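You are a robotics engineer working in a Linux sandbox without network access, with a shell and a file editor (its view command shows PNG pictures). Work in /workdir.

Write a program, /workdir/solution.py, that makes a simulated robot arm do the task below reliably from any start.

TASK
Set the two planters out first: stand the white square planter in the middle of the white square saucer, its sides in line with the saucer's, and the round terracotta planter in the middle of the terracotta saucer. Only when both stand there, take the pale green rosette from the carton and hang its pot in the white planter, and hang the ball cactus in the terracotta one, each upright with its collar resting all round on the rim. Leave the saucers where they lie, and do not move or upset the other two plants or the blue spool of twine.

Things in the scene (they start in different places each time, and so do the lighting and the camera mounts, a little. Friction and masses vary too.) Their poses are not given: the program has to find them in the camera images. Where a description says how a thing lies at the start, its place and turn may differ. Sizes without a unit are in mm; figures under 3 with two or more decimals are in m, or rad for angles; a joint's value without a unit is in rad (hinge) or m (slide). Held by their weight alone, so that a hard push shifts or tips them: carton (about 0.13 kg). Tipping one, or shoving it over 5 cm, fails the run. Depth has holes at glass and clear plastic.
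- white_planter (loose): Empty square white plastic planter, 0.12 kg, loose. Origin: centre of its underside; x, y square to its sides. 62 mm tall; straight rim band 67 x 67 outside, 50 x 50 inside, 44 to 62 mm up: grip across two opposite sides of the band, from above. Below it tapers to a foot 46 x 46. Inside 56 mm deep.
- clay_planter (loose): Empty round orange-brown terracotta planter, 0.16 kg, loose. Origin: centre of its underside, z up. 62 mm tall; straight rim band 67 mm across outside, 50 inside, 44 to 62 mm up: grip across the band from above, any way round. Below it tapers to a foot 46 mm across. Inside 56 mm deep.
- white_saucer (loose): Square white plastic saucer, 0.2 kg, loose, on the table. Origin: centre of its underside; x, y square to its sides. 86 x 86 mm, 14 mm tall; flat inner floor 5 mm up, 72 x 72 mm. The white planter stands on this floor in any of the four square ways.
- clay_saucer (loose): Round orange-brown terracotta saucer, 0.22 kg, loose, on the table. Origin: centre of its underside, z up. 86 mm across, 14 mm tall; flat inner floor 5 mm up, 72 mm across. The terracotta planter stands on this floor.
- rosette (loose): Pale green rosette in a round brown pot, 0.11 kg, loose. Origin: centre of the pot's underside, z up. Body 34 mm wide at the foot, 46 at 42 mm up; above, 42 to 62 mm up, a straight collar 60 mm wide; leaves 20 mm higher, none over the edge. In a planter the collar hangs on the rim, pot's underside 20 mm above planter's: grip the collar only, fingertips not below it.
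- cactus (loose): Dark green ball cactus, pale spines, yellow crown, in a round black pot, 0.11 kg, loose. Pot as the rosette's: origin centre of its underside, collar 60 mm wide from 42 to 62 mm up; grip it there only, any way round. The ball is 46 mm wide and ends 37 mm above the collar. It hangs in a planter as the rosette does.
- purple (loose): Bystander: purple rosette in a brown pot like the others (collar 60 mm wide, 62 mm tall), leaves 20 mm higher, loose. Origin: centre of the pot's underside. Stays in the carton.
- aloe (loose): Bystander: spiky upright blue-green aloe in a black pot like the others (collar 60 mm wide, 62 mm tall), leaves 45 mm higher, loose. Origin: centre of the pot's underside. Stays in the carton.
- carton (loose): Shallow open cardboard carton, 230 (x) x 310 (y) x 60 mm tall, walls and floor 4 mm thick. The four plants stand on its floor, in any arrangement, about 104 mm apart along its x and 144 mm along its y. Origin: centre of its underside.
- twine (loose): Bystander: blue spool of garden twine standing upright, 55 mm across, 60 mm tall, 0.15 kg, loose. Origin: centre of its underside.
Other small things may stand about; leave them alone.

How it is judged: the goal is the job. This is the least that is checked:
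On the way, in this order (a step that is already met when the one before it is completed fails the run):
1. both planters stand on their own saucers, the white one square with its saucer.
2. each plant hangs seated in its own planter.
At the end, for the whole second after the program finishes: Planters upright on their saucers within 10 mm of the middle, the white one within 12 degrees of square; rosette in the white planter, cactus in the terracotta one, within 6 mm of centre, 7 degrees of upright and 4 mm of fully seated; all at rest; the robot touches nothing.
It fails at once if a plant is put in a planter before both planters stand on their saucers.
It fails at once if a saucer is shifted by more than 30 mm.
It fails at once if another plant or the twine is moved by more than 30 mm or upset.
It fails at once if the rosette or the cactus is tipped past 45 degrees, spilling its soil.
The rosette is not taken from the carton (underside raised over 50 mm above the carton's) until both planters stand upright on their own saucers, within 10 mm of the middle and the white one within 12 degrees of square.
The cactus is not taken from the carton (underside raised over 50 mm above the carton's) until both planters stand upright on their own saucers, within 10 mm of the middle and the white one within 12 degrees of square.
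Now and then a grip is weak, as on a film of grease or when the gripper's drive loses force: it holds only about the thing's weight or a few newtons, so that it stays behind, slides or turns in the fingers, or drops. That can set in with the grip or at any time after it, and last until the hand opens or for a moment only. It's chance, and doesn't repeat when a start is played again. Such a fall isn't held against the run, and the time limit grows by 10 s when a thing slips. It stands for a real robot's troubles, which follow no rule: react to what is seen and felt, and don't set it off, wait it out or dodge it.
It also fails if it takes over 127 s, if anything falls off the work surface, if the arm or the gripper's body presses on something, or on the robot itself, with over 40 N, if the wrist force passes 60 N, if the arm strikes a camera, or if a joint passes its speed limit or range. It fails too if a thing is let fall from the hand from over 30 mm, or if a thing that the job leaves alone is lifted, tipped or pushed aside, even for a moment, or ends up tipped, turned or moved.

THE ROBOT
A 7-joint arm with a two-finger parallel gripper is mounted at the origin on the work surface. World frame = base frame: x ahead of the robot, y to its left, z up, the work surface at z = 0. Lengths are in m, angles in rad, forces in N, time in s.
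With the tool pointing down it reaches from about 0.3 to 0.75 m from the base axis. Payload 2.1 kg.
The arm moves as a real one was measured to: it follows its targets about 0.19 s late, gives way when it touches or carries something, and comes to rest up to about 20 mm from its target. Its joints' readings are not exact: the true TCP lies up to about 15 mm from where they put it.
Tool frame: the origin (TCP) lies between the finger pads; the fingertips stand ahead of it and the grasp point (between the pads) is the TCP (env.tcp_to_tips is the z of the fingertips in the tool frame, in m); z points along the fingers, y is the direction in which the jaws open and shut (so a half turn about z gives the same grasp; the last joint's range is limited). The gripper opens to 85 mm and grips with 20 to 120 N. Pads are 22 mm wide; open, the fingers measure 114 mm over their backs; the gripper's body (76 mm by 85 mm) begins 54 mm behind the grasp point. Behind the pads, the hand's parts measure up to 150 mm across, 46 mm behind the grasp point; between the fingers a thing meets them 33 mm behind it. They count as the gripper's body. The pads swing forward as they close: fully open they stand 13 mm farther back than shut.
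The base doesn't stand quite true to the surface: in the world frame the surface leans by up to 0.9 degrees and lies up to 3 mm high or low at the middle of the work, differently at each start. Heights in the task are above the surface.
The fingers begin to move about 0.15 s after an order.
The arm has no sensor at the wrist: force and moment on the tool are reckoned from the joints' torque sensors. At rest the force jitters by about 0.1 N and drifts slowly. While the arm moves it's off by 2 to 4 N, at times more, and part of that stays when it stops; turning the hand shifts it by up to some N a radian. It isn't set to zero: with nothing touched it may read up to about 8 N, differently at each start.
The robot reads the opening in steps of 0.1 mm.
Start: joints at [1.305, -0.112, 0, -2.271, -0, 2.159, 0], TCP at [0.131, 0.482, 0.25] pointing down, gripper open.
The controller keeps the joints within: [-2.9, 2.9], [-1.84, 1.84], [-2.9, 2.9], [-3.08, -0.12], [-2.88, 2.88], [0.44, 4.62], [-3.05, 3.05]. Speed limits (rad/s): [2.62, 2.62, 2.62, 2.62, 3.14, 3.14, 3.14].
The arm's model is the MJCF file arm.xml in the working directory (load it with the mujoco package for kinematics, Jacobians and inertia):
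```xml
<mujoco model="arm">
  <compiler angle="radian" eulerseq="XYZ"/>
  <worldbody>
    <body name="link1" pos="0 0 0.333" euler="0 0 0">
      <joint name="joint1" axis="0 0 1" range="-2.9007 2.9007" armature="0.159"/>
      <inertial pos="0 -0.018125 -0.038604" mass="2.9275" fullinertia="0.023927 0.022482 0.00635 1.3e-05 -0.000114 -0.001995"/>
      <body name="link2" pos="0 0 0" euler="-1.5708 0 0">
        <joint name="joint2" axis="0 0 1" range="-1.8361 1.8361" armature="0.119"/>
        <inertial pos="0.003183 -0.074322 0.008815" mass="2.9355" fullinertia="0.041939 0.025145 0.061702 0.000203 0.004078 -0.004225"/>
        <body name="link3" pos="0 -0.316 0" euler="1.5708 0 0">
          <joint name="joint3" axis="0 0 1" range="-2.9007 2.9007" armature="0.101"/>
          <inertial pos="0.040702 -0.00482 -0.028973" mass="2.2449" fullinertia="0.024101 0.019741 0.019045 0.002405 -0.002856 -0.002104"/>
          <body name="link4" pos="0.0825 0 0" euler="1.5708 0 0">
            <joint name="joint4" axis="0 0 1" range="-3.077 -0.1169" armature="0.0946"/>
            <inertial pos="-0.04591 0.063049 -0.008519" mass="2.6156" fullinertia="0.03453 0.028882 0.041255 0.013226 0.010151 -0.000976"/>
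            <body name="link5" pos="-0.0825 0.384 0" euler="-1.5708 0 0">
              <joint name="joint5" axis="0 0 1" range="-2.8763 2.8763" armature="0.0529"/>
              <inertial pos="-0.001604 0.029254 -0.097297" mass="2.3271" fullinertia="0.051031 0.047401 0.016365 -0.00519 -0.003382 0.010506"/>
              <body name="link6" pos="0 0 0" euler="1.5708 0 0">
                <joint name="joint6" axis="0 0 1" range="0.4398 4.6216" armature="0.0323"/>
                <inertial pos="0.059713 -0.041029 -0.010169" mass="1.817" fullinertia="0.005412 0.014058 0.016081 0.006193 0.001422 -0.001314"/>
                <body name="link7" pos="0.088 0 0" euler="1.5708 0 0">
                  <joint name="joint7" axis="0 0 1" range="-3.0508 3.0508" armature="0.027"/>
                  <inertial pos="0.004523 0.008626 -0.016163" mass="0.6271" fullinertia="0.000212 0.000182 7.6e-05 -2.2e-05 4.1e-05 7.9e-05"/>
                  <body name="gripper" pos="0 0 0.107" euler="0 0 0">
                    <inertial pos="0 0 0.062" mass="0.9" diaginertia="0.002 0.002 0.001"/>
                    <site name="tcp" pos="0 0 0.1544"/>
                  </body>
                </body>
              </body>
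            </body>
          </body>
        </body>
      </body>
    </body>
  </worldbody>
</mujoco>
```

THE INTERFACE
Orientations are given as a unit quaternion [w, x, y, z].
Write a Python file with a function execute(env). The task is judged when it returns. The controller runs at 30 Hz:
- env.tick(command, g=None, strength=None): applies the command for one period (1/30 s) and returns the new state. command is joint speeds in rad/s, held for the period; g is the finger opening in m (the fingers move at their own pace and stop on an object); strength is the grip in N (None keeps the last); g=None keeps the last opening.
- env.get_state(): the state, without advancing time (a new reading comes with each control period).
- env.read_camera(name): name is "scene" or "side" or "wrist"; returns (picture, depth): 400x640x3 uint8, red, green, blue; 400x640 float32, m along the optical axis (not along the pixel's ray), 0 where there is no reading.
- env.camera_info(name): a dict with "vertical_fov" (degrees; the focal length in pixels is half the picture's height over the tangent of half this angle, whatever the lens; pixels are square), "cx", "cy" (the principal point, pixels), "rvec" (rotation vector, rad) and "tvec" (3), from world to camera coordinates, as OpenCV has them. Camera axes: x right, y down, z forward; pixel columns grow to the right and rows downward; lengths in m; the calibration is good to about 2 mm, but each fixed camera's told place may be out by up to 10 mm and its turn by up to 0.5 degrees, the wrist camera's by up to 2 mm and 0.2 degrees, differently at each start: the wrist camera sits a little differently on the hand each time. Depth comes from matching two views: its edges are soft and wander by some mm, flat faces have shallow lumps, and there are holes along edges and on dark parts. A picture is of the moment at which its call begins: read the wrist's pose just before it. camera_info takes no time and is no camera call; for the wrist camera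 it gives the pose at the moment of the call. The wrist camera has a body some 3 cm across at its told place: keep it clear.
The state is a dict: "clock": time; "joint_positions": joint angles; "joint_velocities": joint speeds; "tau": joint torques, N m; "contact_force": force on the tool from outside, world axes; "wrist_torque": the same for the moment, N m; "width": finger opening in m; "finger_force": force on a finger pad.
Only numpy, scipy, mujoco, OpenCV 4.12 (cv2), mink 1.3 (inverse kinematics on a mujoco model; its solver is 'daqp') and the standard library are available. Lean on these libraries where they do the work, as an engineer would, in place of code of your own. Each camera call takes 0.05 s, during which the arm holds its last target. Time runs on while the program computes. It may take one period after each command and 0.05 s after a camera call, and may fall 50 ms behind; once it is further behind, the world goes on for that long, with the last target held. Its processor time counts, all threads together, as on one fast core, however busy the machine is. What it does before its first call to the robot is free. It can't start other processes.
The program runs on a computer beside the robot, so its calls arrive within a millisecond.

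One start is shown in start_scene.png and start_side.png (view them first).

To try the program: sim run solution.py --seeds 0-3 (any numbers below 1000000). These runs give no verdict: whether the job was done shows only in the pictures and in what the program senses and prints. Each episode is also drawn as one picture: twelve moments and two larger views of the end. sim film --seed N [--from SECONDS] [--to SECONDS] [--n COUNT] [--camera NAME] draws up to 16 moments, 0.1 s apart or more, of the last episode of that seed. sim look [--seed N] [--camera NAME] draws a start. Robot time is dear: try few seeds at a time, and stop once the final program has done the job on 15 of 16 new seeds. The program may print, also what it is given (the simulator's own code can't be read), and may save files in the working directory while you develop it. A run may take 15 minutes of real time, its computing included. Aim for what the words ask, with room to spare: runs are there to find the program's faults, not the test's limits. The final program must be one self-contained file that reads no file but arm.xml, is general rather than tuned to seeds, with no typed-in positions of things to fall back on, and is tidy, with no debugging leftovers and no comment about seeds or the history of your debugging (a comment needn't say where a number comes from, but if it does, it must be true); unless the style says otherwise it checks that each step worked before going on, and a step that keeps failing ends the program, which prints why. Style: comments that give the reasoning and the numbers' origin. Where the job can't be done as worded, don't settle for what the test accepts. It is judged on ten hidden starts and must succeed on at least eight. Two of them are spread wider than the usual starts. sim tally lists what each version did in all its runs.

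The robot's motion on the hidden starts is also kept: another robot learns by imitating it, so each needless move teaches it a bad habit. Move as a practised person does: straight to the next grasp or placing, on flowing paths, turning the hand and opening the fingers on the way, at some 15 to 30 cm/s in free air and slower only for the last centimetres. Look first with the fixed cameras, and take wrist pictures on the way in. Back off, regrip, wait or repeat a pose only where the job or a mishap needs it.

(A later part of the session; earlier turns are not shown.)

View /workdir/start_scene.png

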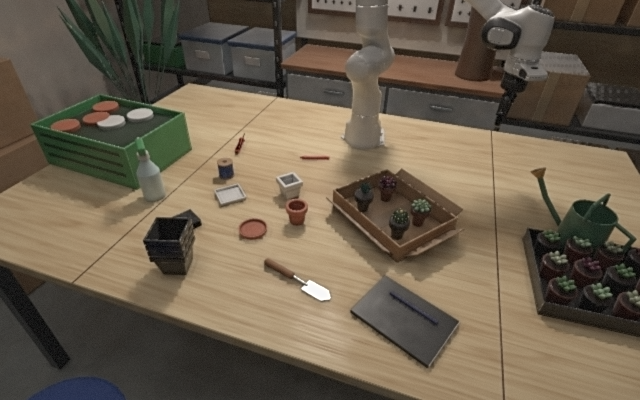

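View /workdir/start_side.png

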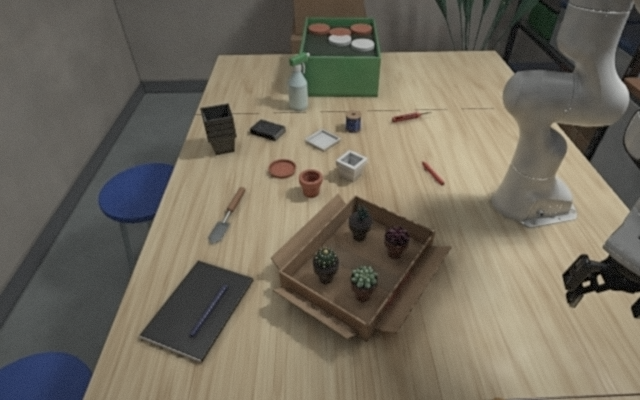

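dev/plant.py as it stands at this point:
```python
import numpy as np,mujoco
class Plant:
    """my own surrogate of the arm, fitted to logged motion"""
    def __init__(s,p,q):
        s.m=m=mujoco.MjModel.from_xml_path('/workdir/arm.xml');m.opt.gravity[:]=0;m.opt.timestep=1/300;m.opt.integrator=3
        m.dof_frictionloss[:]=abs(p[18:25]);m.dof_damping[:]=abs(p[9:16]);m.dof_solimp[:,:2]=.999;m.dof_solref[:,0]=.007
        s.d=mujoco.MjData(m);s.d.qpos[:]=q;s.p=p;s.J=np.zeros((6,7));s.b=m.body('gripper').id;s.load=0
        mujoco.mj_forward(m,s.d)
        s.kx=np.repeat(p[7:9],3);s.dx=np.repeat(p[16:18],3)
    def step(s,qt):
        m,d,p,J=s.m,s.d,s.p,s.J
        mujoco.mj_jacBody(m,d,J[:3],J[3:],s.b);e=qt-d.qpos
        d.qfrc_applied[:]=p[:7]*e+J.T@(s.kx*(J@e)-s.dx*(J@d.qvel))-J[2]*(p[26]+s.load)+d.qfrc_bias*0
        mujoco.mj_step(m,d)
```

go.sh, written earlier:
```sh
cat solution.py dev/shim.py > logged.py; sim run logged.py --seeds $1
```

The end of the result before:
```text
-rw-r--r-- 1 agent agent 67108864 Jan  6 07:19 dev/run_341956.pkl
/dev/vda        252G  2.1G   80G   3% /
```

```bash
cd /workdir; time sh go.sh 1-4
cat > dev/plot.py <<'E'
import pickle,sys,numpy as np,cv2
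log,ev=pickle.load(open(f'dev/run_{sys.argv[1]}.pkl','rb'))
t=np.array([l[0]['clock'] for l in log]);tp=np.array([l[3] for l in log]);ref=np.array([l[4] for l in log]);p=np.array([l[5] for l in log])
F=np.array([l[0]['contact_force'] for l in log]);w=np.array([l[0]['width'] for l in log]);ff=np.array([l[0]['finger_force'] for l in log]);c=np.array([l[1] for l in log])
a,b=(float(sys.argv[2]),float(sys.argv[3])) if len(sys.argv)>2 else (0,t[-1])
E=p-np.stack([np.interp(t-.083,tp,ref[:,j]) for j in range(3)],1);v=np.gradient(p,t,axis=0)
rows=[('z 0..0.25',[p[:,2]],0,.25),('vxy,vz,|v| +-.35',[np.linalg.norm(v[:,:2],axis=1),v[:,2],np.linalg.norm(v,axis=1)],-.35,.35),('err +-8mm',E.T,-.008,.008),('F +-15',F.T,-15,15),('width,ff 0..100',[w*1e3,ff],0,100),('cmd +-2',c.T[[0,1,3,5,6]],-2,2)]
W,H=1900,190;img=np.full((H*len(rows),W,3),255,np.uint8);X=(t-a)/(b-a)*W
for s in range(int(a),int(b)+1):
    x=int((s-a)/(b-a)*W);cv2.line(img,(x,0),(x,9999),(230,)*3);cv2.putText(img,str(s),(x,H-3),0,.4,(0,0,0))
for r,(n,ys,lo,hi) in enumerate(rows):
    cv2.putText(img,n,(3,r*H+14),0,.5,(0,0,0));y0=int(r*H+H*hi/(hi-lo));cv2.line(img,(0,y0),(W,y0),(190,)*3)
    for y,col in zip(ys,[(0,0,220),(0,150,0),(220,0,0),(0,150,200),(150,0,150)]):
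        cv2.polylines(img,[np.c_[X,r*H+H*(hi-np.clip(y,lo,hi))/(hi-lo)].astype(np.int32)],False,col,1,cv2.LINE_AA)
cv2.imwrite('dev/d.png',img)
E
```

```text
seed 1: ran (31.08 s, 0.8 s of it while the program computed)
  peaks (forces smoothed over 0.04 s; joint_speed as a share of its limit): {'wrist_N': 12.55, 'joint_speed': 0.38}
  printed:
      8.6 white planter off 0.0 high 0.1 askew 0.0
      13.7 terracotta planter off 0.7 high 0.2 askew 0.0
      20.6 rosette off 1.5 high 0.5 askew 0.0
      28.7 cactus off 1.4 high 0.6 askew 0.0
    Done: both plants hang in their planters.
    log 823292
seed 2: ran (31.92 s, 0.5 s of it while the program computed)
  peaks (forces smoothed over 0.04 s; joint_speed as a share of its limit): {'wrist_N': 10.7, 'joint_speed': 0.54}
  printed:
      8.1 white planter off 0.3 high 0.4 askew 0.7
      13.2 terracotta planter off 1.1 high 0.6 askew 0.0
      21.5 rosette off 1.1 high 0.6 askew 0.0
      29.6 cactus off 0.5 high 0.7 askew 0.0
    Done: both plants hang in their planters.
    log 002405
seed 3: ran (33.78 s, 0.6 s of it while the program computed)
  peaks (forces smoothed over 0.04 s; joint_speed as a share of its limit): {'wrist_N': 12.47, 'joint_speed': 0.43}
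  printed:
      8.1 terracotta planter off 0.0 high 0.1 askew 0.0
      14.6 white planter off 1.4 high 0.3 askew -1.0
      21.6 rosette off 1.4 high 0.4 askew 0.0
      31.4 cactus off 1.5 high 0.5 askew 0.0
    Done: both plants hang in their planters.
    log 223195
seed 4: ran (37.71 s, 0.47 s of it while the program computed)
  peaks (forces smoothed over 0.04 s; joint_speed as a share of its limit): {'wrist_N': 11.72, 'joint_speed': 0.4}
  printed:
      7.7 white planter off 0.9 high 0.5 askew -0.2
      13.2 terracotta planter off 0.7 high 0.4 askew 0.0
      24.5 rosette off 2.2 high 0.6 askew -0.0
      35.4 cactus off 0.7 high 0.7 askew 0.0
    Done: both plants hang in their planters.
    log 462209
seed 1 drawn, picture: /workdir/pics/film_14_1.png
seed 2 drawn, picture: /workdir/pics/film_14_2.png
seed 3 drawn, picture: /workdir/pics/film_14_3.png
seed 4 drawn, picture: /workdir/pics/film_14_4.png
4 run

real	2m15.205s
user	0m0.063s
sys	0m0.013s
```

```bash
cd /workdir; python dev/plot.py 462209; python -c "
import pickle;print('\n'.join(pickle.load(open('dev/run_462209.pkl','rb'))[1]))"
```

View /workdir/dev/d.png

```text
0.00 survey [('white planter', [586.5, -70.0]), ('terracotta planter', [427.5, -205.0]), ('white saucer', [535.5, -344.5]), ('terracotta saucer', [496.5, -488.5]), ('rosette', [385.5, 420.5]), ('cactus', [448.5, 348.5]), ('purple', [385.5, 273.5]), ('aloe', [484.5, 429.5])]
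0.35 choose_yaws [0.52 0.31]
2.98 measure ('white planter', True, [592.5, -77.0, 69.5], 31.0, 'tcp', [501.3, 34.6, 142.9], 'tab', [7.7, 17.8, -13.5])
3.27 measure ('white planter', True, [592.5, -78.0, 69.9], 31.0, 'tcp', [549.1, -22.7, 129.5], 'tab', [7.9, 17.3, -17.0])
3.58 measure ('white planter', True, [592.5, -79.0, 70.2], 31.0, 'tcp', [590.6, -73.3, 117.5], 'tab', [8.1, 16.3, -20.2])
3.87 measure ('white planter', True, [592.5, -79.5, 70.1], 31.0, 'tcp', [591.2, -76.2, 107.3], 'tab', [8.1, 15.8, -20.5])
0.35 go_to ('white planter', 'end 4.60', 'short', 0.0, 'err', [-0.3, 1.5, 1.3])
4.98 measure_load ([-0.8, 0.8, 2.7, 7.9], None)
5.67 measure_load ([-0.8, 0.8, 2.7, -0.8], None)
6.05 measure ('white saucer', True, [538.0, -353.5, 22.7], 17.0, 'tcp', [568.3, -218.3, 104.6], 'tab', [9.0, 11.1, -26.3])
6.05 measure_load ([-0.8, 0.8, 2.7, 4.3], None)
6.33 measure ('white saucer', True, [537.3, -353.8, 23.1], 17.0, 'tcp', [552.1, -293.3, 106.6], 'tab', [9.5, 7.9, -29.0])
6.33 measure_load ([-0.8, 0.8, 2.7, 14.6], None)
6.65 measure ('white saucer', True, [537.3, -354.8, 23.6], 17.0, 'tcp', [540.3, -348.9, 100.8], 'tab', [10.0, 5.1, -30.8])
6.65 measure_load ([-0.8, 0.8, 2.6, 1.6], None)
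4.90 go_to ('white saucer', 'end 7.42', 'short', 0.0, 'err', [0.9, 0.5, 3.0])
7.73 measure ('white planter', True, [538.1, -354.4, 77.1], 16.8, 'tcp', [538.7, -354.5, 73.6], 'tab', [10.1, 6.1, -30.4])
7.73 choose_yaws [0.3 0.3]
8.73 measure ('terracotta planter', True, [428.3, -216.7, 71.2], 0.0, 'tcp', [475.9, -271.6, 128.7], 'tab', [9.2, 8.4, -27.4])
9.05 measure ('terracotta planter', True, [428.3, -215.7, 70.7], 0.0, 'tcp', [436.7, -222.3, 123.6], 'tab', [8.7, 9.8, -24.6])
9.37 measure ('terracotta planter', True, [428.3, -215.2, 70.7], 0.0, 'tcp', [427.8, -215.0, 107.6], 'tab', [8.7, 10.5, -23.7])
7.73 go_to ('terracotta planter', 'end 10.10', 'short', 0.0, 'err', [1.0, 0.1, 0.8])
10.48 measure_load ([-0.7, 1.0, 2.1, -298.1], None)
11.20 measure_load ([-0.9, 0.5, 2.1, -293.7], None)
11.55 measure ('terracotta saucer', True, [494.3, -499.2, 23.6], 0.0, 'tcp', [466.6, -363.9, 154.4], 'tab', [10.1, 3.7, -31.2])
11.55 measure_load ([-0.9, 0.5, 2.0, -294.8], None)
11.87 measure ('terracotta saucer', True, [494.3, -499.2, 24.1], 0.0, 'tcp', [482.5, -444.5, 155.6], 'tab', [10.7, -0.1, -33.3])
11.87 measure_load ([-0.7, 1.0, 2.0, -292.3], None)
12.15 measure ('terracotta saucer', True, [494.3, -500.2, 25.2], 0.0, 'tcp', [495.1, -493.2, 118.4], 'tab', [11.6, -1.6, -35.0])
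12.15 measure_load ([-0.7, 1.0, 2.0, -293.8], None)
10.40 go_to ('terracotta saucer', 'end 12.92', 'short', 0.0, 'err', [1.0, 0.4, 2.2])
13.23 measure ('terracotta planter', True, [494.8, -499.7, 78.6], 0.0, 'tcp', [495.7, -500.1, 75.1], 'tab', [11.6, -1.0, -34.6])
13.23 choose_yaws [-0.4 -0.4]
17.10 measure ('rosette', True, [394.6, 419.8, 74.8], 0.0, 'tcp', [393.8, 338.4, 153.2], 'tab', [12.1, 20.3, 4.3])
17.42 measure ('rosette', True, [394.0, 422.0, 75.4], 0.0, 'tcp', [387.6, 404.9, 151.9], 'tab', [11.4, 29.4, -7.7])
17.70 measure ('rosette', True, [394.5, 421.5, 75.4], 0.0, 'tcp', [395.8, 417.2, 128.5], 'tab', [11.8, 22.0, -9.5])
18.02 measure ('rosette', True, [394.5, 421.9, 75.3], 0.0, 'tcp', [393.6, 421.1, 106.1], 'tab', [12.0, 23.0, -8.2])
13.23 go_to ('rosette', 'end 18.62', 'short', 0.0, 'err', [0.3, -0.8, 0.3])
19.03 measure_load ([-0.9, 0.3, 0.8, 401.5], None)
19.75 measure_load ([-1.4, 0.1, 0.9, 407.7], None)
20.43 measure_load ([-0.9, 0.3, 0.9, 405.4], None)
21.12 measure_load ([-1.4, 0.1, 0.9, 404.8], None)
21.83 measure_load ([-0.9, 0.6, 1.2, 404.0], None)
22.25 measure ('white planter', True, [540.1, -351.1, 75.8], 16.3, 'tcp', [514.5, -215.6, 170.6], 'tab', [8.8, 9.9, -26.8])
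22.25 measure_load ([-0.7, 0.2, 1.1, 405.2], None)
22.57 measure ('white planter', True, [539.6, -352.6, 76.5], 16.5, 'tcp', [530.7, -294.3, 163.9], 'tab', [9.4, 6.6, -30.0])
22.57 measure_load ([-1.2, -0.0, 0.9, 403.9], None)
22.88 measure ('white planter', True, [539.0, -352.6, 76.9], 16.7, 'tcp', [540.3, -347.5, 155.0], 'tab', [9.9, 5.1, -32.1])
22.88 measure_load ([-1.4, 0.1, 1.0, 404.9], None)
23.17 measure ('white planter', True, [539.0, -352.6, 76.9], 17.0, 'tcp', [540.6, -350.0, 151.9], 'tab', [9.9, 4.5, -32.0])
23.17 measure_load ([-0.9, 0.3, 1.0, 402.7], None)
23.45 measure ('white planter', True, [539.0, -353.1, 77.0], 17.0, 'tcp', [541.5, -352.1, 136.1], 'tab', [9.9, 4.9, -31.8])
23.45 measure_load ([-1.4, 0.1, 0.9, 400.6], None)
18.95 go_to ('white planter', 'end 24.18', 'short', 0.0, 'err', [1.0, 1.3, 0.4])
24.50 measure ('rosette', True, [540.0, -351.1, 97.6], 0.0, 'tcp', [540.6, -352.2, 94.8], 'tab', [10.0, 5.5, -31.5])
24.50 choose_yaws [0.99 0.99]
27.62 measure ('cactus', True, [455.1, 339.3, 73.4], 0.0, 'tcp', [468.1, 263.7, 159.0], 'tab', [10.6, 13.2, 12.2])
27.93 measure ('cactus', True, [454.6, 342.3, 74.5], 0.0, 'tcp', [459.0, 330.5, 159.1], 'tab', [12.0, 20.7, 1.1])
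28.25 measure ('cactus', True, [454.2, 342.7, 74.7], 0.0, 'tcp', [458.3, 338.8, 136.9], 'tab', [12.1, 21.1, 2.5])
28.57 measure ('cactus', True, [453.9, 343.0, 74.7], 0.0, 'tcp', [454.8, 341.2, 119.4], 'tab', [12.1, 20.9, 2.2])
28.88 measure ('cactus', True, [454.2, 342.7, 74.6], 0.0, 'tcp', [455.3, 341.7, 99.6], 'tab', [12.1, 20.1, 2.6])
24.50 go_to ('cactus', 'end 29.38', 'short', 0.0, 'err', [0.6, -0.8, 0.5])
29.80 measure_load ([-0.8, -0.3, 0.9, 577.5], None)
30.52 measure_load ([-0.9, -0.1, 0.9, 586.1], None)
31.20 measure_load ([-0.5, 0.2, 1.0, 581.1], None)
31.88 measure_load ([-0.5, 0.2, 0.8, 580.6], None)
32.57 measure_load ([-0.5, 0.2, 0.6, 579.6], None)
33.15 measure ('terracotta planter', True, [496.3, -498.7, 76.9], 0.0, 'tcp', [490.2, -359.0, 202.7], 'tab', [9.8, 3.5, -30.9])
33.15 measure_load ([-0.1, 0.4, 0.6, 579.2], None)
33.43 measure ('terracotta planter', True, [495.7, -499.0, 77.7], 0.0, 'tcp', [493.1, -433.0, 189.4], 'tab', [10.6, 0.3, -33.1])
33.43 measure_load ([-0.5, 0.2, 0.6, 579.5], None)
33.75 measure ('terracotta planter', True, [495.7, -500.0, 78.5], 0.0, 'tcp', [497.9, -492.2, 167.1], 'tab', [11.5, -2.0, -34.6])
33.75 measure_load ([-0.1, 0.4, 0.6, 578.9], None)
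34.03 measure ('terracotta planter', True, [495.7, -500.0, 78.5], 0.0, 'tcp', [496.6, -495.4, 156.7], 'tab', [11.4, -2.1, -34.7])
34.03 measure_load ([-0.5, 0.2, 0.7, 578.3], None)
34.32 measure ('terracotta planter', True, [495.7, -500.5, 78.6], 0.0, 'tcp', [496.1, -499.4, 136.4], 'tab', [11.6, -2.1, -34.8])
34.32 measure_load ([-0.5, 0.2, 0.7, 579.0], None)
29.72 go_to ('terracotta planter', 'end 35.05', 'short', 0.0, 'err', [0.6, -0.0, 2.3])
35.37 measure ('cactus', True, [496.0, -499.8, 99.3], 0.0, 'tcp', [496.5, -500.1, 98.3], 'tab', [11.6, -1.6, -34.1])
```

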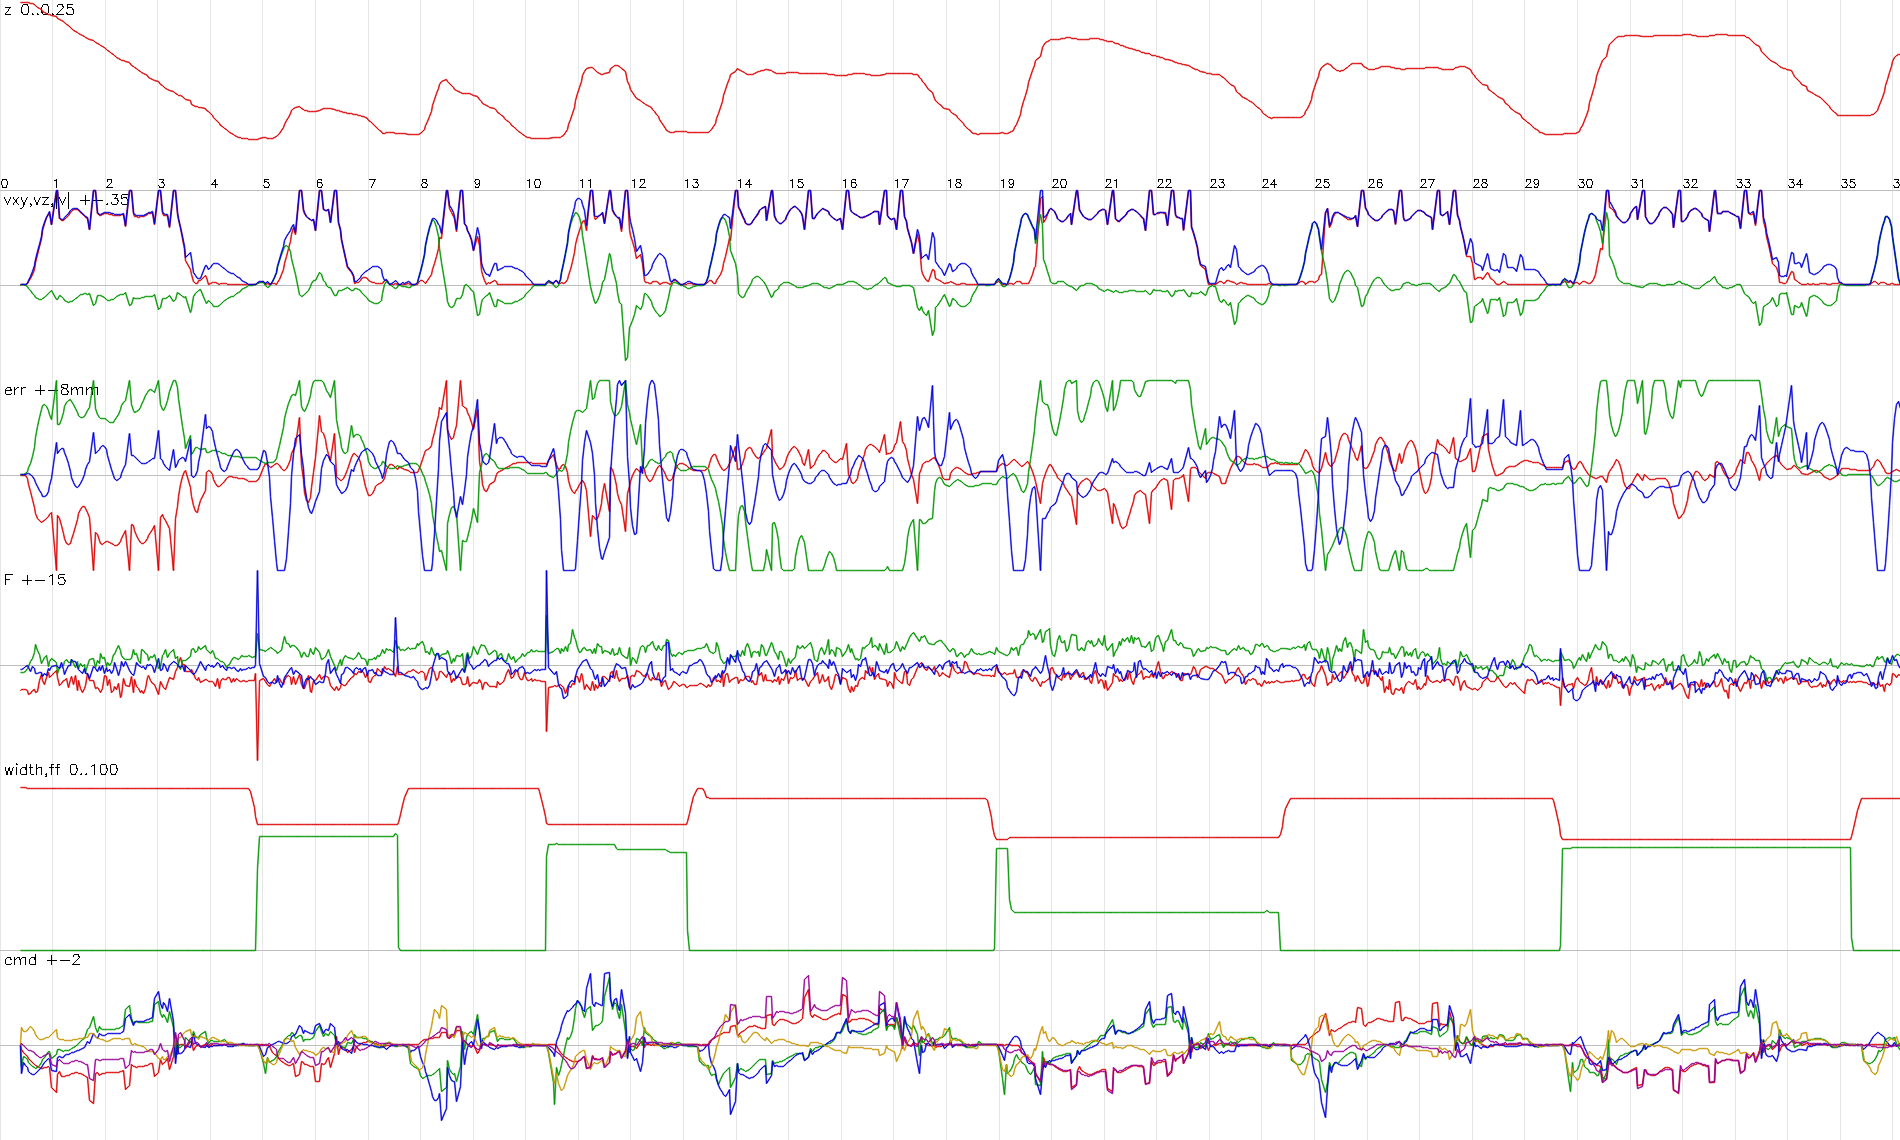

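```bash
cd /workdir; python - <<'E'
import pickle,numpy as np,glob
np.set_printoptions(precision=4,suppress=True,linewidth=170)
log,ev=pickle.load(open('dev/run_462209.pkl','rb'))
t=np.array([l[0]['clock'] for l in log]);q=np.array([l[0]['joint_positions'] for l in log]);v=np.array([l[0]['joint_velocities'] for l in log]);c=np.array([l[1] for l in log])
for k in np.nonzero((t>14.4)&(t<15.8))[0]:print('%.3f dt %.3f implied %.3f v %.3f cmd %.3f'%(t[k],t[k]-t[k-1],(q[k,0]-q[k-1,0])/(v[k,0]+v[k-1,0])*2,v[k,0],c[k,0]))
for f in glob.glob('dev/run_*.pkl'):
    log,ev=pickle.load(open(f,'rb'));print(f)
    for n in('white planter','terracotta planter','rosette','cactus'):
        x=np.array([(l[0]['finger_force'],l[0]['width']*1e3) for l in log if l[6]==n]);print('  ',n,x[2:].min(0),x[2:].max(0),x[0])
E
```

```text
14.417 dt 0.033 implied 0.033 v 0.354 cmd 0.378
14.450 dt 0.033 implied 0.033 v 0.375 cmd 0.365
14.483 dt 0.033 implied 0.033 v 0.394 cmd 0.350
14.517 dt 0.033 implied 0.033 v 0.404 cmd 0.341
14.550 dt 0.033 implied 0.033 v 0.407 cmd 0.341
14.583 dt 0.033 implied 0.033 v 0.404 cmd 0.627
14.667 dt 0.083 implied 0.083 v 0.393 cmd 0.651
14.700 dt 0.033 implied 0.033 v 0.372 cmd 0.435
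14.733 dt 0.033 implied 0.033 v 0.354 cmd 0.402
14.767 dt 0.033 implied 0.033 v 0.349 cmd 0.483
14.800 dt 0.033 implied 0.033 v 0.352 cmd 0.513
14.833 dt 0.033 implied 0.033 v 0.366 cmd 0.527
14.867 dt 0.033 implied 0.033 v 0.386 cmd 0.535
14.900 dt 0.033 implied 0.033 v 0.412 cmd 0.536
14.933 dt 0.033 implied 0.033 v 0.442 cmd 0.524
14.967 dt 0.033 implied 0.033 v 0.474 cmd 0.506
15.000 dt 0.033 implied 0.033 v 0.500 cmd 0.492
15.033 dt 0.033 implied 0.033 v 0.520 cmd 0.471
15.067 dt 0.033 implied 0.033 v 0.534 cmd 0.459
15.100 dt 0.033 implied 0.033 v 0.538 cmd 0.459
15.133 dt 0.033 implied 0.033 v 0.533 cmd 0.461
15.167 dt 0.033 implied 0.033 v 0.521 cmd 0.478
15.200 dt 0.033 implied 0.033 v 0.507 cmd 0.505
15.233 dt 0.033 implied 0.033 v 0.493 cmd 0.532
15.267 dt 0.033 implied 0.033 v 0.480 cmd 0.564
15.300 dt 0.033 implied 0.033 v 0.478 cmd 1.004
15.383 dt 0.083 implied 0.082 v 0.523 cmd 1.169
15.417 dt 0.033 implied 0.034 v 0.516 cmd 0.632
15.450 dt 0.033 implied 0.033 v 0.522 cmd 0.583
15.483 dt 0.033 implied 0.033 v 0.551 cmd 0.638
15.517 dt 0.033 implied 0.033 v 0.581 cmd 0.622
15.550 dt 0.033 implied 0.033 v 0.603 cmd 0.599
15.583 dt 0.033 implied 0.033 v 0.622 cmd 0.571
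15.617 dt 0.033 implied 0.033 v 0.631 cmd 0.554
15.650 dt 0.033 implied 0.033 v 0.633 cmd 0.547
15.683 dt 0.033 implied 0.033 v 0.628 cmd 0.541
15.717 dt 0.033 implied 0.033 v 0.617 cmd 0.547
15.750 dt 0.033 implied 0.033 v 0.600 cmd 0.566
15.783 dt 0.033 implied 0.033 v 0.580 cmd 0.582
dev/run_223195.pkl
   white planter [ 9.3529 65.382 ] [63.8553 66.81  ] [59.9555 65.688 ]
   terracotta planter [41.9214 63.852 ] [66.1843 64.464 ] [56.2539 64.362 ]
   rosette [53.5752 58.038 ] [56.619 58.038] [53.5027 58.038 ]
   cactus [53.5086 58.038 ] [56.5722 58.038 ] [53.4717 58.038 ]
dev/run_002405.pkl
   white planter [59.899 65.79 ] [61.1524 65.79  ] [59.8944 65.79  ]
   terracotta planter [59.0941 64.158 ] [59.8218 64.158 ] [59.0899 64.158 ]
   rosette [ 8.8836 57.732 ] [53.7763 59.466 ] [53.508 58.14 ]
   cactus [53.7834 58.14  ] [53.9857 58.14  ] [53.458 58.14 ]
dev/run_823292.pkl
   white planter [59.8107 65.688 ] [59.9135 65.688 ] [59.8121 65.688 ]
   terracotta planter [55.7416 65.79  ] [57.958 65.79 ] [55.6997 65.79  ]
   rosette [53.4932 58.14  ] [53.9257 58.14  ] [53.4594 58.14  ]
   cactus [53.7922 58.038 ] [57.2093 58.038 ] [53.5258 58.038 ]
dev/run_462209.pkl
   white planter [59.6784 65.79  ] [59.8133 65.79  ] [59.6733 65.79  ]
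   terracotta planter [51.462 65.994] [55.8551 66.198 ] [55.6239 65.994 ]
   rosette [19.6619 58.242 ] [53.5963 59.262 ] [53.4879 58.242 ]
   cactus [53.6327 58.242 ] [53.9664 58.242 ] [53.5841 58.242 ]
```

```bash
cd /workdir; sed -i 's/^F=np/p=np.r_[p[1:],p[-1:]]\nF=np/' dev/plot.py; cat > dev/weak.py <<'E'
import pickle,numpy as np,sys
for n in sys.argv[1:]:
    log,ev=pickle.load(open(f'dev/run_{n}.pkl','rb'));print(n)
    last=None
    for l in log:
        x=l[0]['finger_force']
        if l[6] and (last is None or abs(x-last[0])>3 or abs(l[0]['width']-last[1])>.001): print('  %.2f %s f %.1f w %.1f z %.0f'%(l[0]['clock'],l[6],x,l[0]['width']*1e3,l[5][2]*1e3));last=x,l[0]['width']
        if not l[6]:last=None
    print('  ',[(e.split()[0],e.split('[')[1].split(',')[2]) for e in ev if 'measure_load' in e])
E
python dev/weak.py 223195 002405; python dev/plot.py 223195
```

View /workdir/dev/d.png

```text
223195
  5.18 terracotta planter f 56.3 w 64.4 z 65
  5.33 terracotta planter f 60.7 w 63.9 z 65
  5.37 terracotta planter f 66.2 w 63.9 z 65
  5.40 terracotta planter f 41.9 w 64.5 z 65
  5.43 terracotta planter f 62.0 w 64.0 z 66
  10.90 white planter f 60.0 w 65.7 z 63
  12.38 white planter f 25.4 w 66.5 z 127
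  12.42 white planter f 10.8 w 66.8 z 123
  12.48 white planter f 62.5 w 65.4 z 121
  17.88 rosette f 53.5 w 58.0 z 76
  21.07 rosette f 56.6 w 58.0 z 96
  21.10 rosette f 53.6 w 58.0 z 95
  25.82 cactus f 53.5 w 58.0 z 76
  30.88 cactus f 56.6 w 58.0 z 89
   [('5.23', ' 2.8'), ('5.92', ' 2.8'), ('6.30', ' 2.8'), ('6.58', ' 2.8'), ('6.90', ' 2.8'), ('10.95', ' 4.0'), ('11.63', ' 4.0'), ('12.35', ' 4.1'), ('12.83', ' -0.1'), ('13.12', ' -0.1'), ('13.40', ' -0.1'), ('13.72', ' -0.1'), ('17.93', ' -0.2'), ('18.62', ' -0.3'), ('19.23', ' 0.0'), ('19.55', ' -0.2'), ('19.87', ' -0.3'), ('20.18', ' -0.2'), ('20.50', ' -0.2'), ('25.87', ' 0.8'), ('26.58', ' 0.6'), ('27.30', ' 1.1'), ('28.02', ' 0.8'), ('28.70', ' 0.8'), ('29.08', ' 0.7'), ('29.40', ' 0.8'), ('29.68', ' 0.7'), ('30.00', ' 0.7'), ('30.32', ' 0.8')]
002405
  5.68 white planter f 59.9 w 65.8 z 63
  10.88 terracotta planter f 59.1 w 64.2 z 67
  16.72 rosette f 53.5 w 58.1 z 77
  17.75 rosette f 44.7 w 58.4 z 206
  17.78 rosette f 17.1 w 59.3 z 207
  17.82 rosette f 12.0 w 59.5 z 207
  17.88 rosette f 8.9 w 59.5 z 208
  17.92 rosette f 53.4 w 57.7 z 209
  26.05 cactus f 53.5 w 58.1 z 77
   [('5.73', ' 3.2'), ('6.02', ' 3.2'), ('6.30', ' 3.2'), ('6.58', ' 3.2'), ('6.90', ' 3.2'), ('7.22', ' 3.2'), ('10.93', ' 3.0'), ('11.22', ' 3.1'), ('11.50', ' 3.1'), ('11.82', ' 3.1'), ('12.13', ' 3.1'), ('16.77', ' 1.0'), ('17.45', ' 1.2'), ('18.13', ' -4.9'), ('18.82', ' -4.7'), ('19.23', ' -4.6'), ('19.55', ' -4.6'), ('19.87', ' -4.6'), ('20.18', ' -4.6'), ('20.50', ' -4.7'), ('26.10', ' 0.5'), ('26.82', ' 0.5'), ('27.37', ' 0.7'), ('27.68', ' 0.4'), ('28.00', ' 0.3'), ('28.32', ' 0.4'), ('28.63', ' 0.5')]
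```

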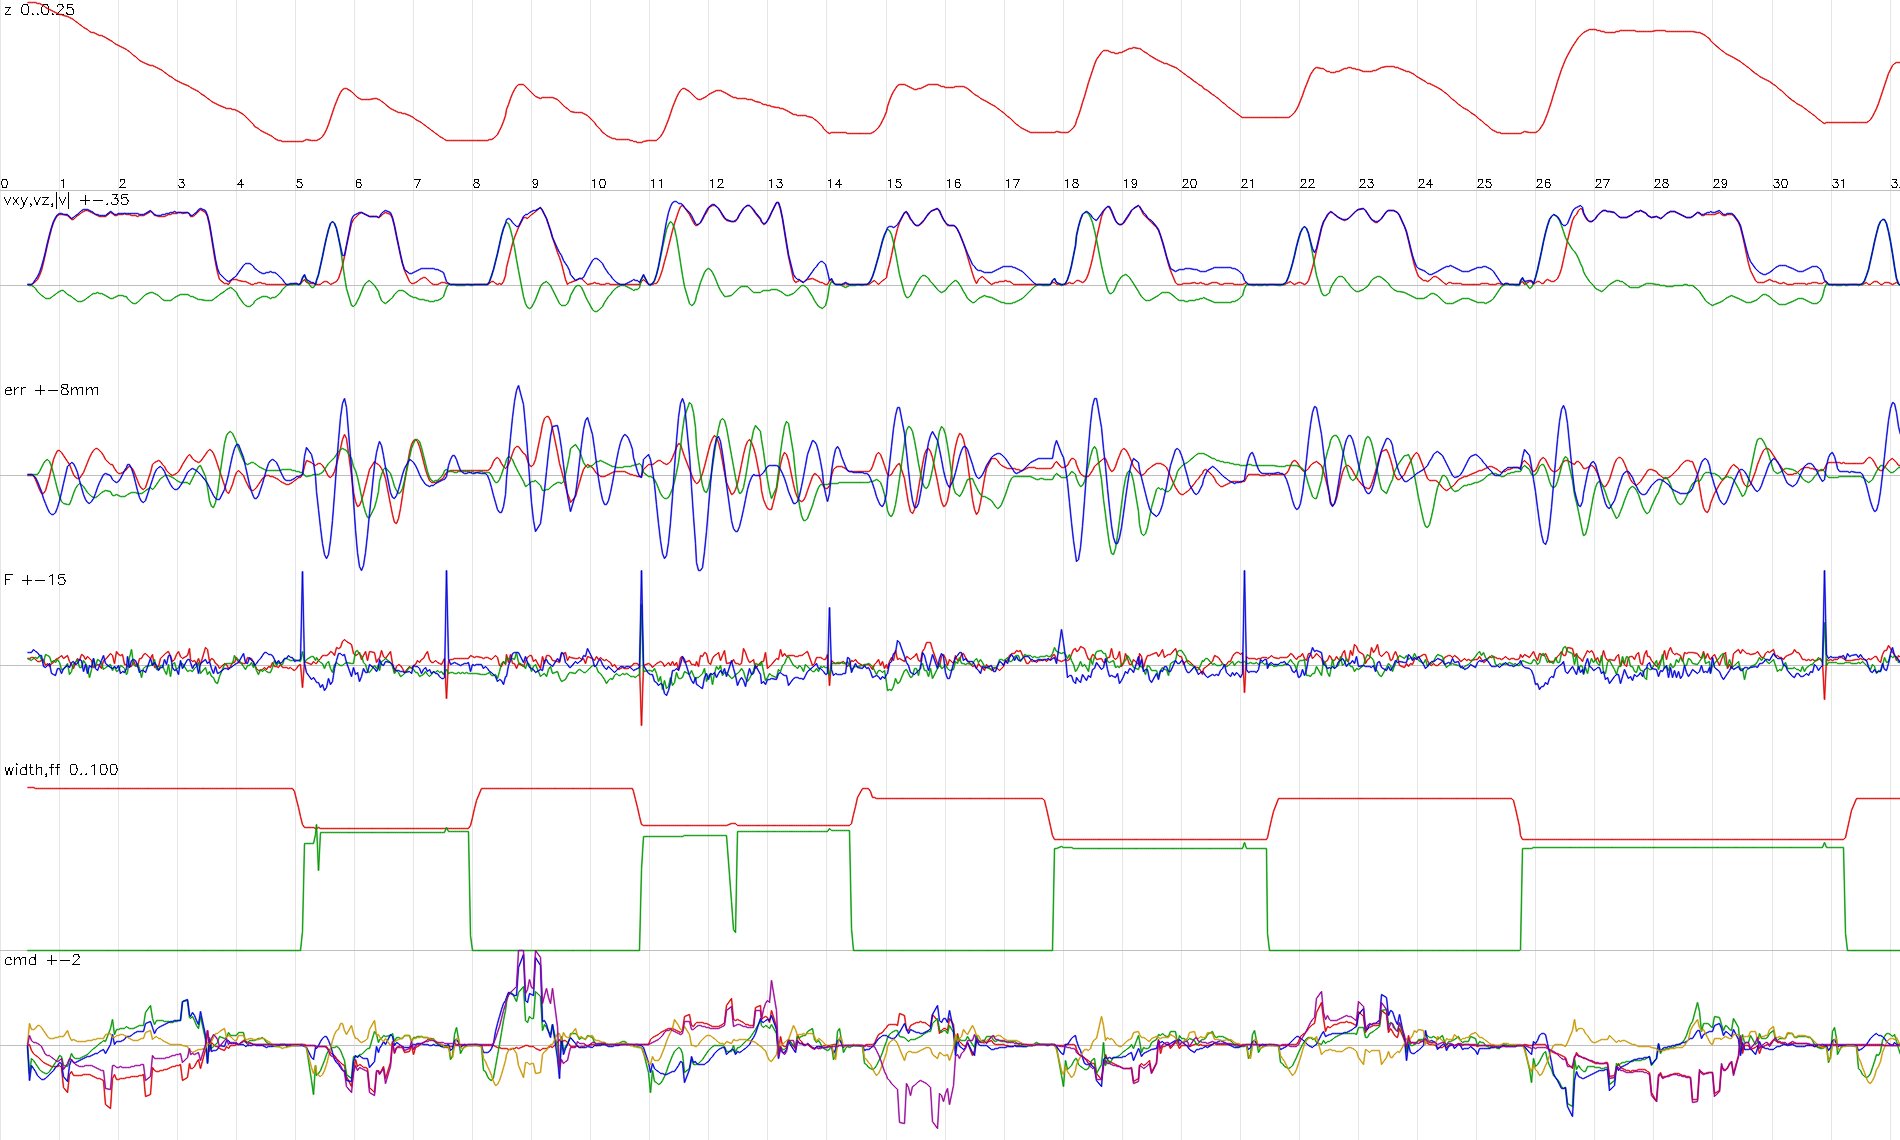

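```bash
cd /workdir; cat > dev/fit3.py <<'E'
import pickle,numpy as np,sys
sys.path.insert(0,'dev');from plant import Plant
from scipy.optimize import least_squares
from multiprocessing import Pool
np.set_printoptions(precision=3,suppress=True,linewidth=170)
q0=np.array([1.305,-0.112,0,-2.271,0,2.159,0]);D=[]
for n in('223195','002405'):
    log,_=pickle.load(open(f'dev/run_{n}.pkl','rb'));log=log[:640]
    D.append((np.array([l[0]['clock'] for l in log]),q0+np.cumsum([l[1] for l in log],0)/30,np.array([l[0]['joint_positions'] for l in log]),np.array([l[6] is not None for l in log])))
log,_=pickle.load(open('dev/ident.pkl','rb'));log=log[:800]
D.append((np.array([l[2]['clock'] for l in log]),np.array([l[1] for l in log]),np.array([l[2]['joint_positions'] for l in log]),np.zeros(800)))
p0=np.r_[np.load('dev/p.npy'),.02,1];p0[25]=.045
def res(x):
    p=p0*np.exp(x);out=[]
    for t,qt,q,ld in D:
        tt=np.maximum.accumulate(np.c_[t-1/30,t].ravel());qq=np.stack([np.r_[[q0],qt[:-1]],qt],1).reshape(-1,7)
        ts=np.arange(0,t[-1]+.01,1/300);P=Plant(p,q[0]);P.m.dof_armature[:]*=p[28];Q=np.stack([np.interp(ts-p[25],tt,qq[:,j]) for j in range(7)],1);o=[];L=np.interp(ts,t,ld*1.2);f=q0.copy();al=1-np.exp(-1/300/p[27])
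        for u,l in zip(Q,L):o.append(P.d.qpos.copy());P.load=l;f+=al*(u-f);P.step(f)
        o=np.array(o);out.append(np.stack([np.interp(t,ts,o[:,j]) for j in range(7)],1)-q)
    return np.r_[np.vstack(out).ravel()*1e3,x*8]
pool=Pool(4)
def jac(x):
    R=pool.map(res,[x]+[x+.02*e for e in np.eye(len(x))]);return (np.array(R[1:])-R[0]).T/.02
print(res(0*p0)[:-29].reshape(-1,7).std(0))
s=least_squares(res,0*p0,jac,max_nfev=20,loss='soft_l1',f_scale=2);p=p0*np.exp(s.x)
print(p[:7],p[7:9],p[9:16],p[16:18],p[18:25],p[25],p[26:],sep='\n');r=s.fun[:-29].reshape(-1,7);print(r[:640].std(0),r[640:1280].std(0),r[1280:].std(0));np.save('dev/p2.npy',p)
E
time OMP_NUM_THREADS=1 python dev/fit3.py
```

```text
[1.588 2.281 0.888 1.065 3.73  2.084 6.333]
[41.295 30.453 44.044 22.999 24.303 31.625  8.403]
[424.766  10.206]
[ 5.421  7.314 14.497  5.927  3.317  3.145  1.09 ]
[40.073  1.352]
[0.795 1.094 0.733 0.788 0.545 0.761 0.277]
0.04881863744218751
[3.587 0.019 1.174]
[1.289 2.348 0.69  1.308 0.745 1.749 1.   ] [0.705 2.433 0.299 1.338 0.558 1.874 0.76 ] [1.016 1.058 0.986 0.892 0.013 1.18  7.714]

real	2m18.860s
user	7m27.254s
sys	0m0.518s
```

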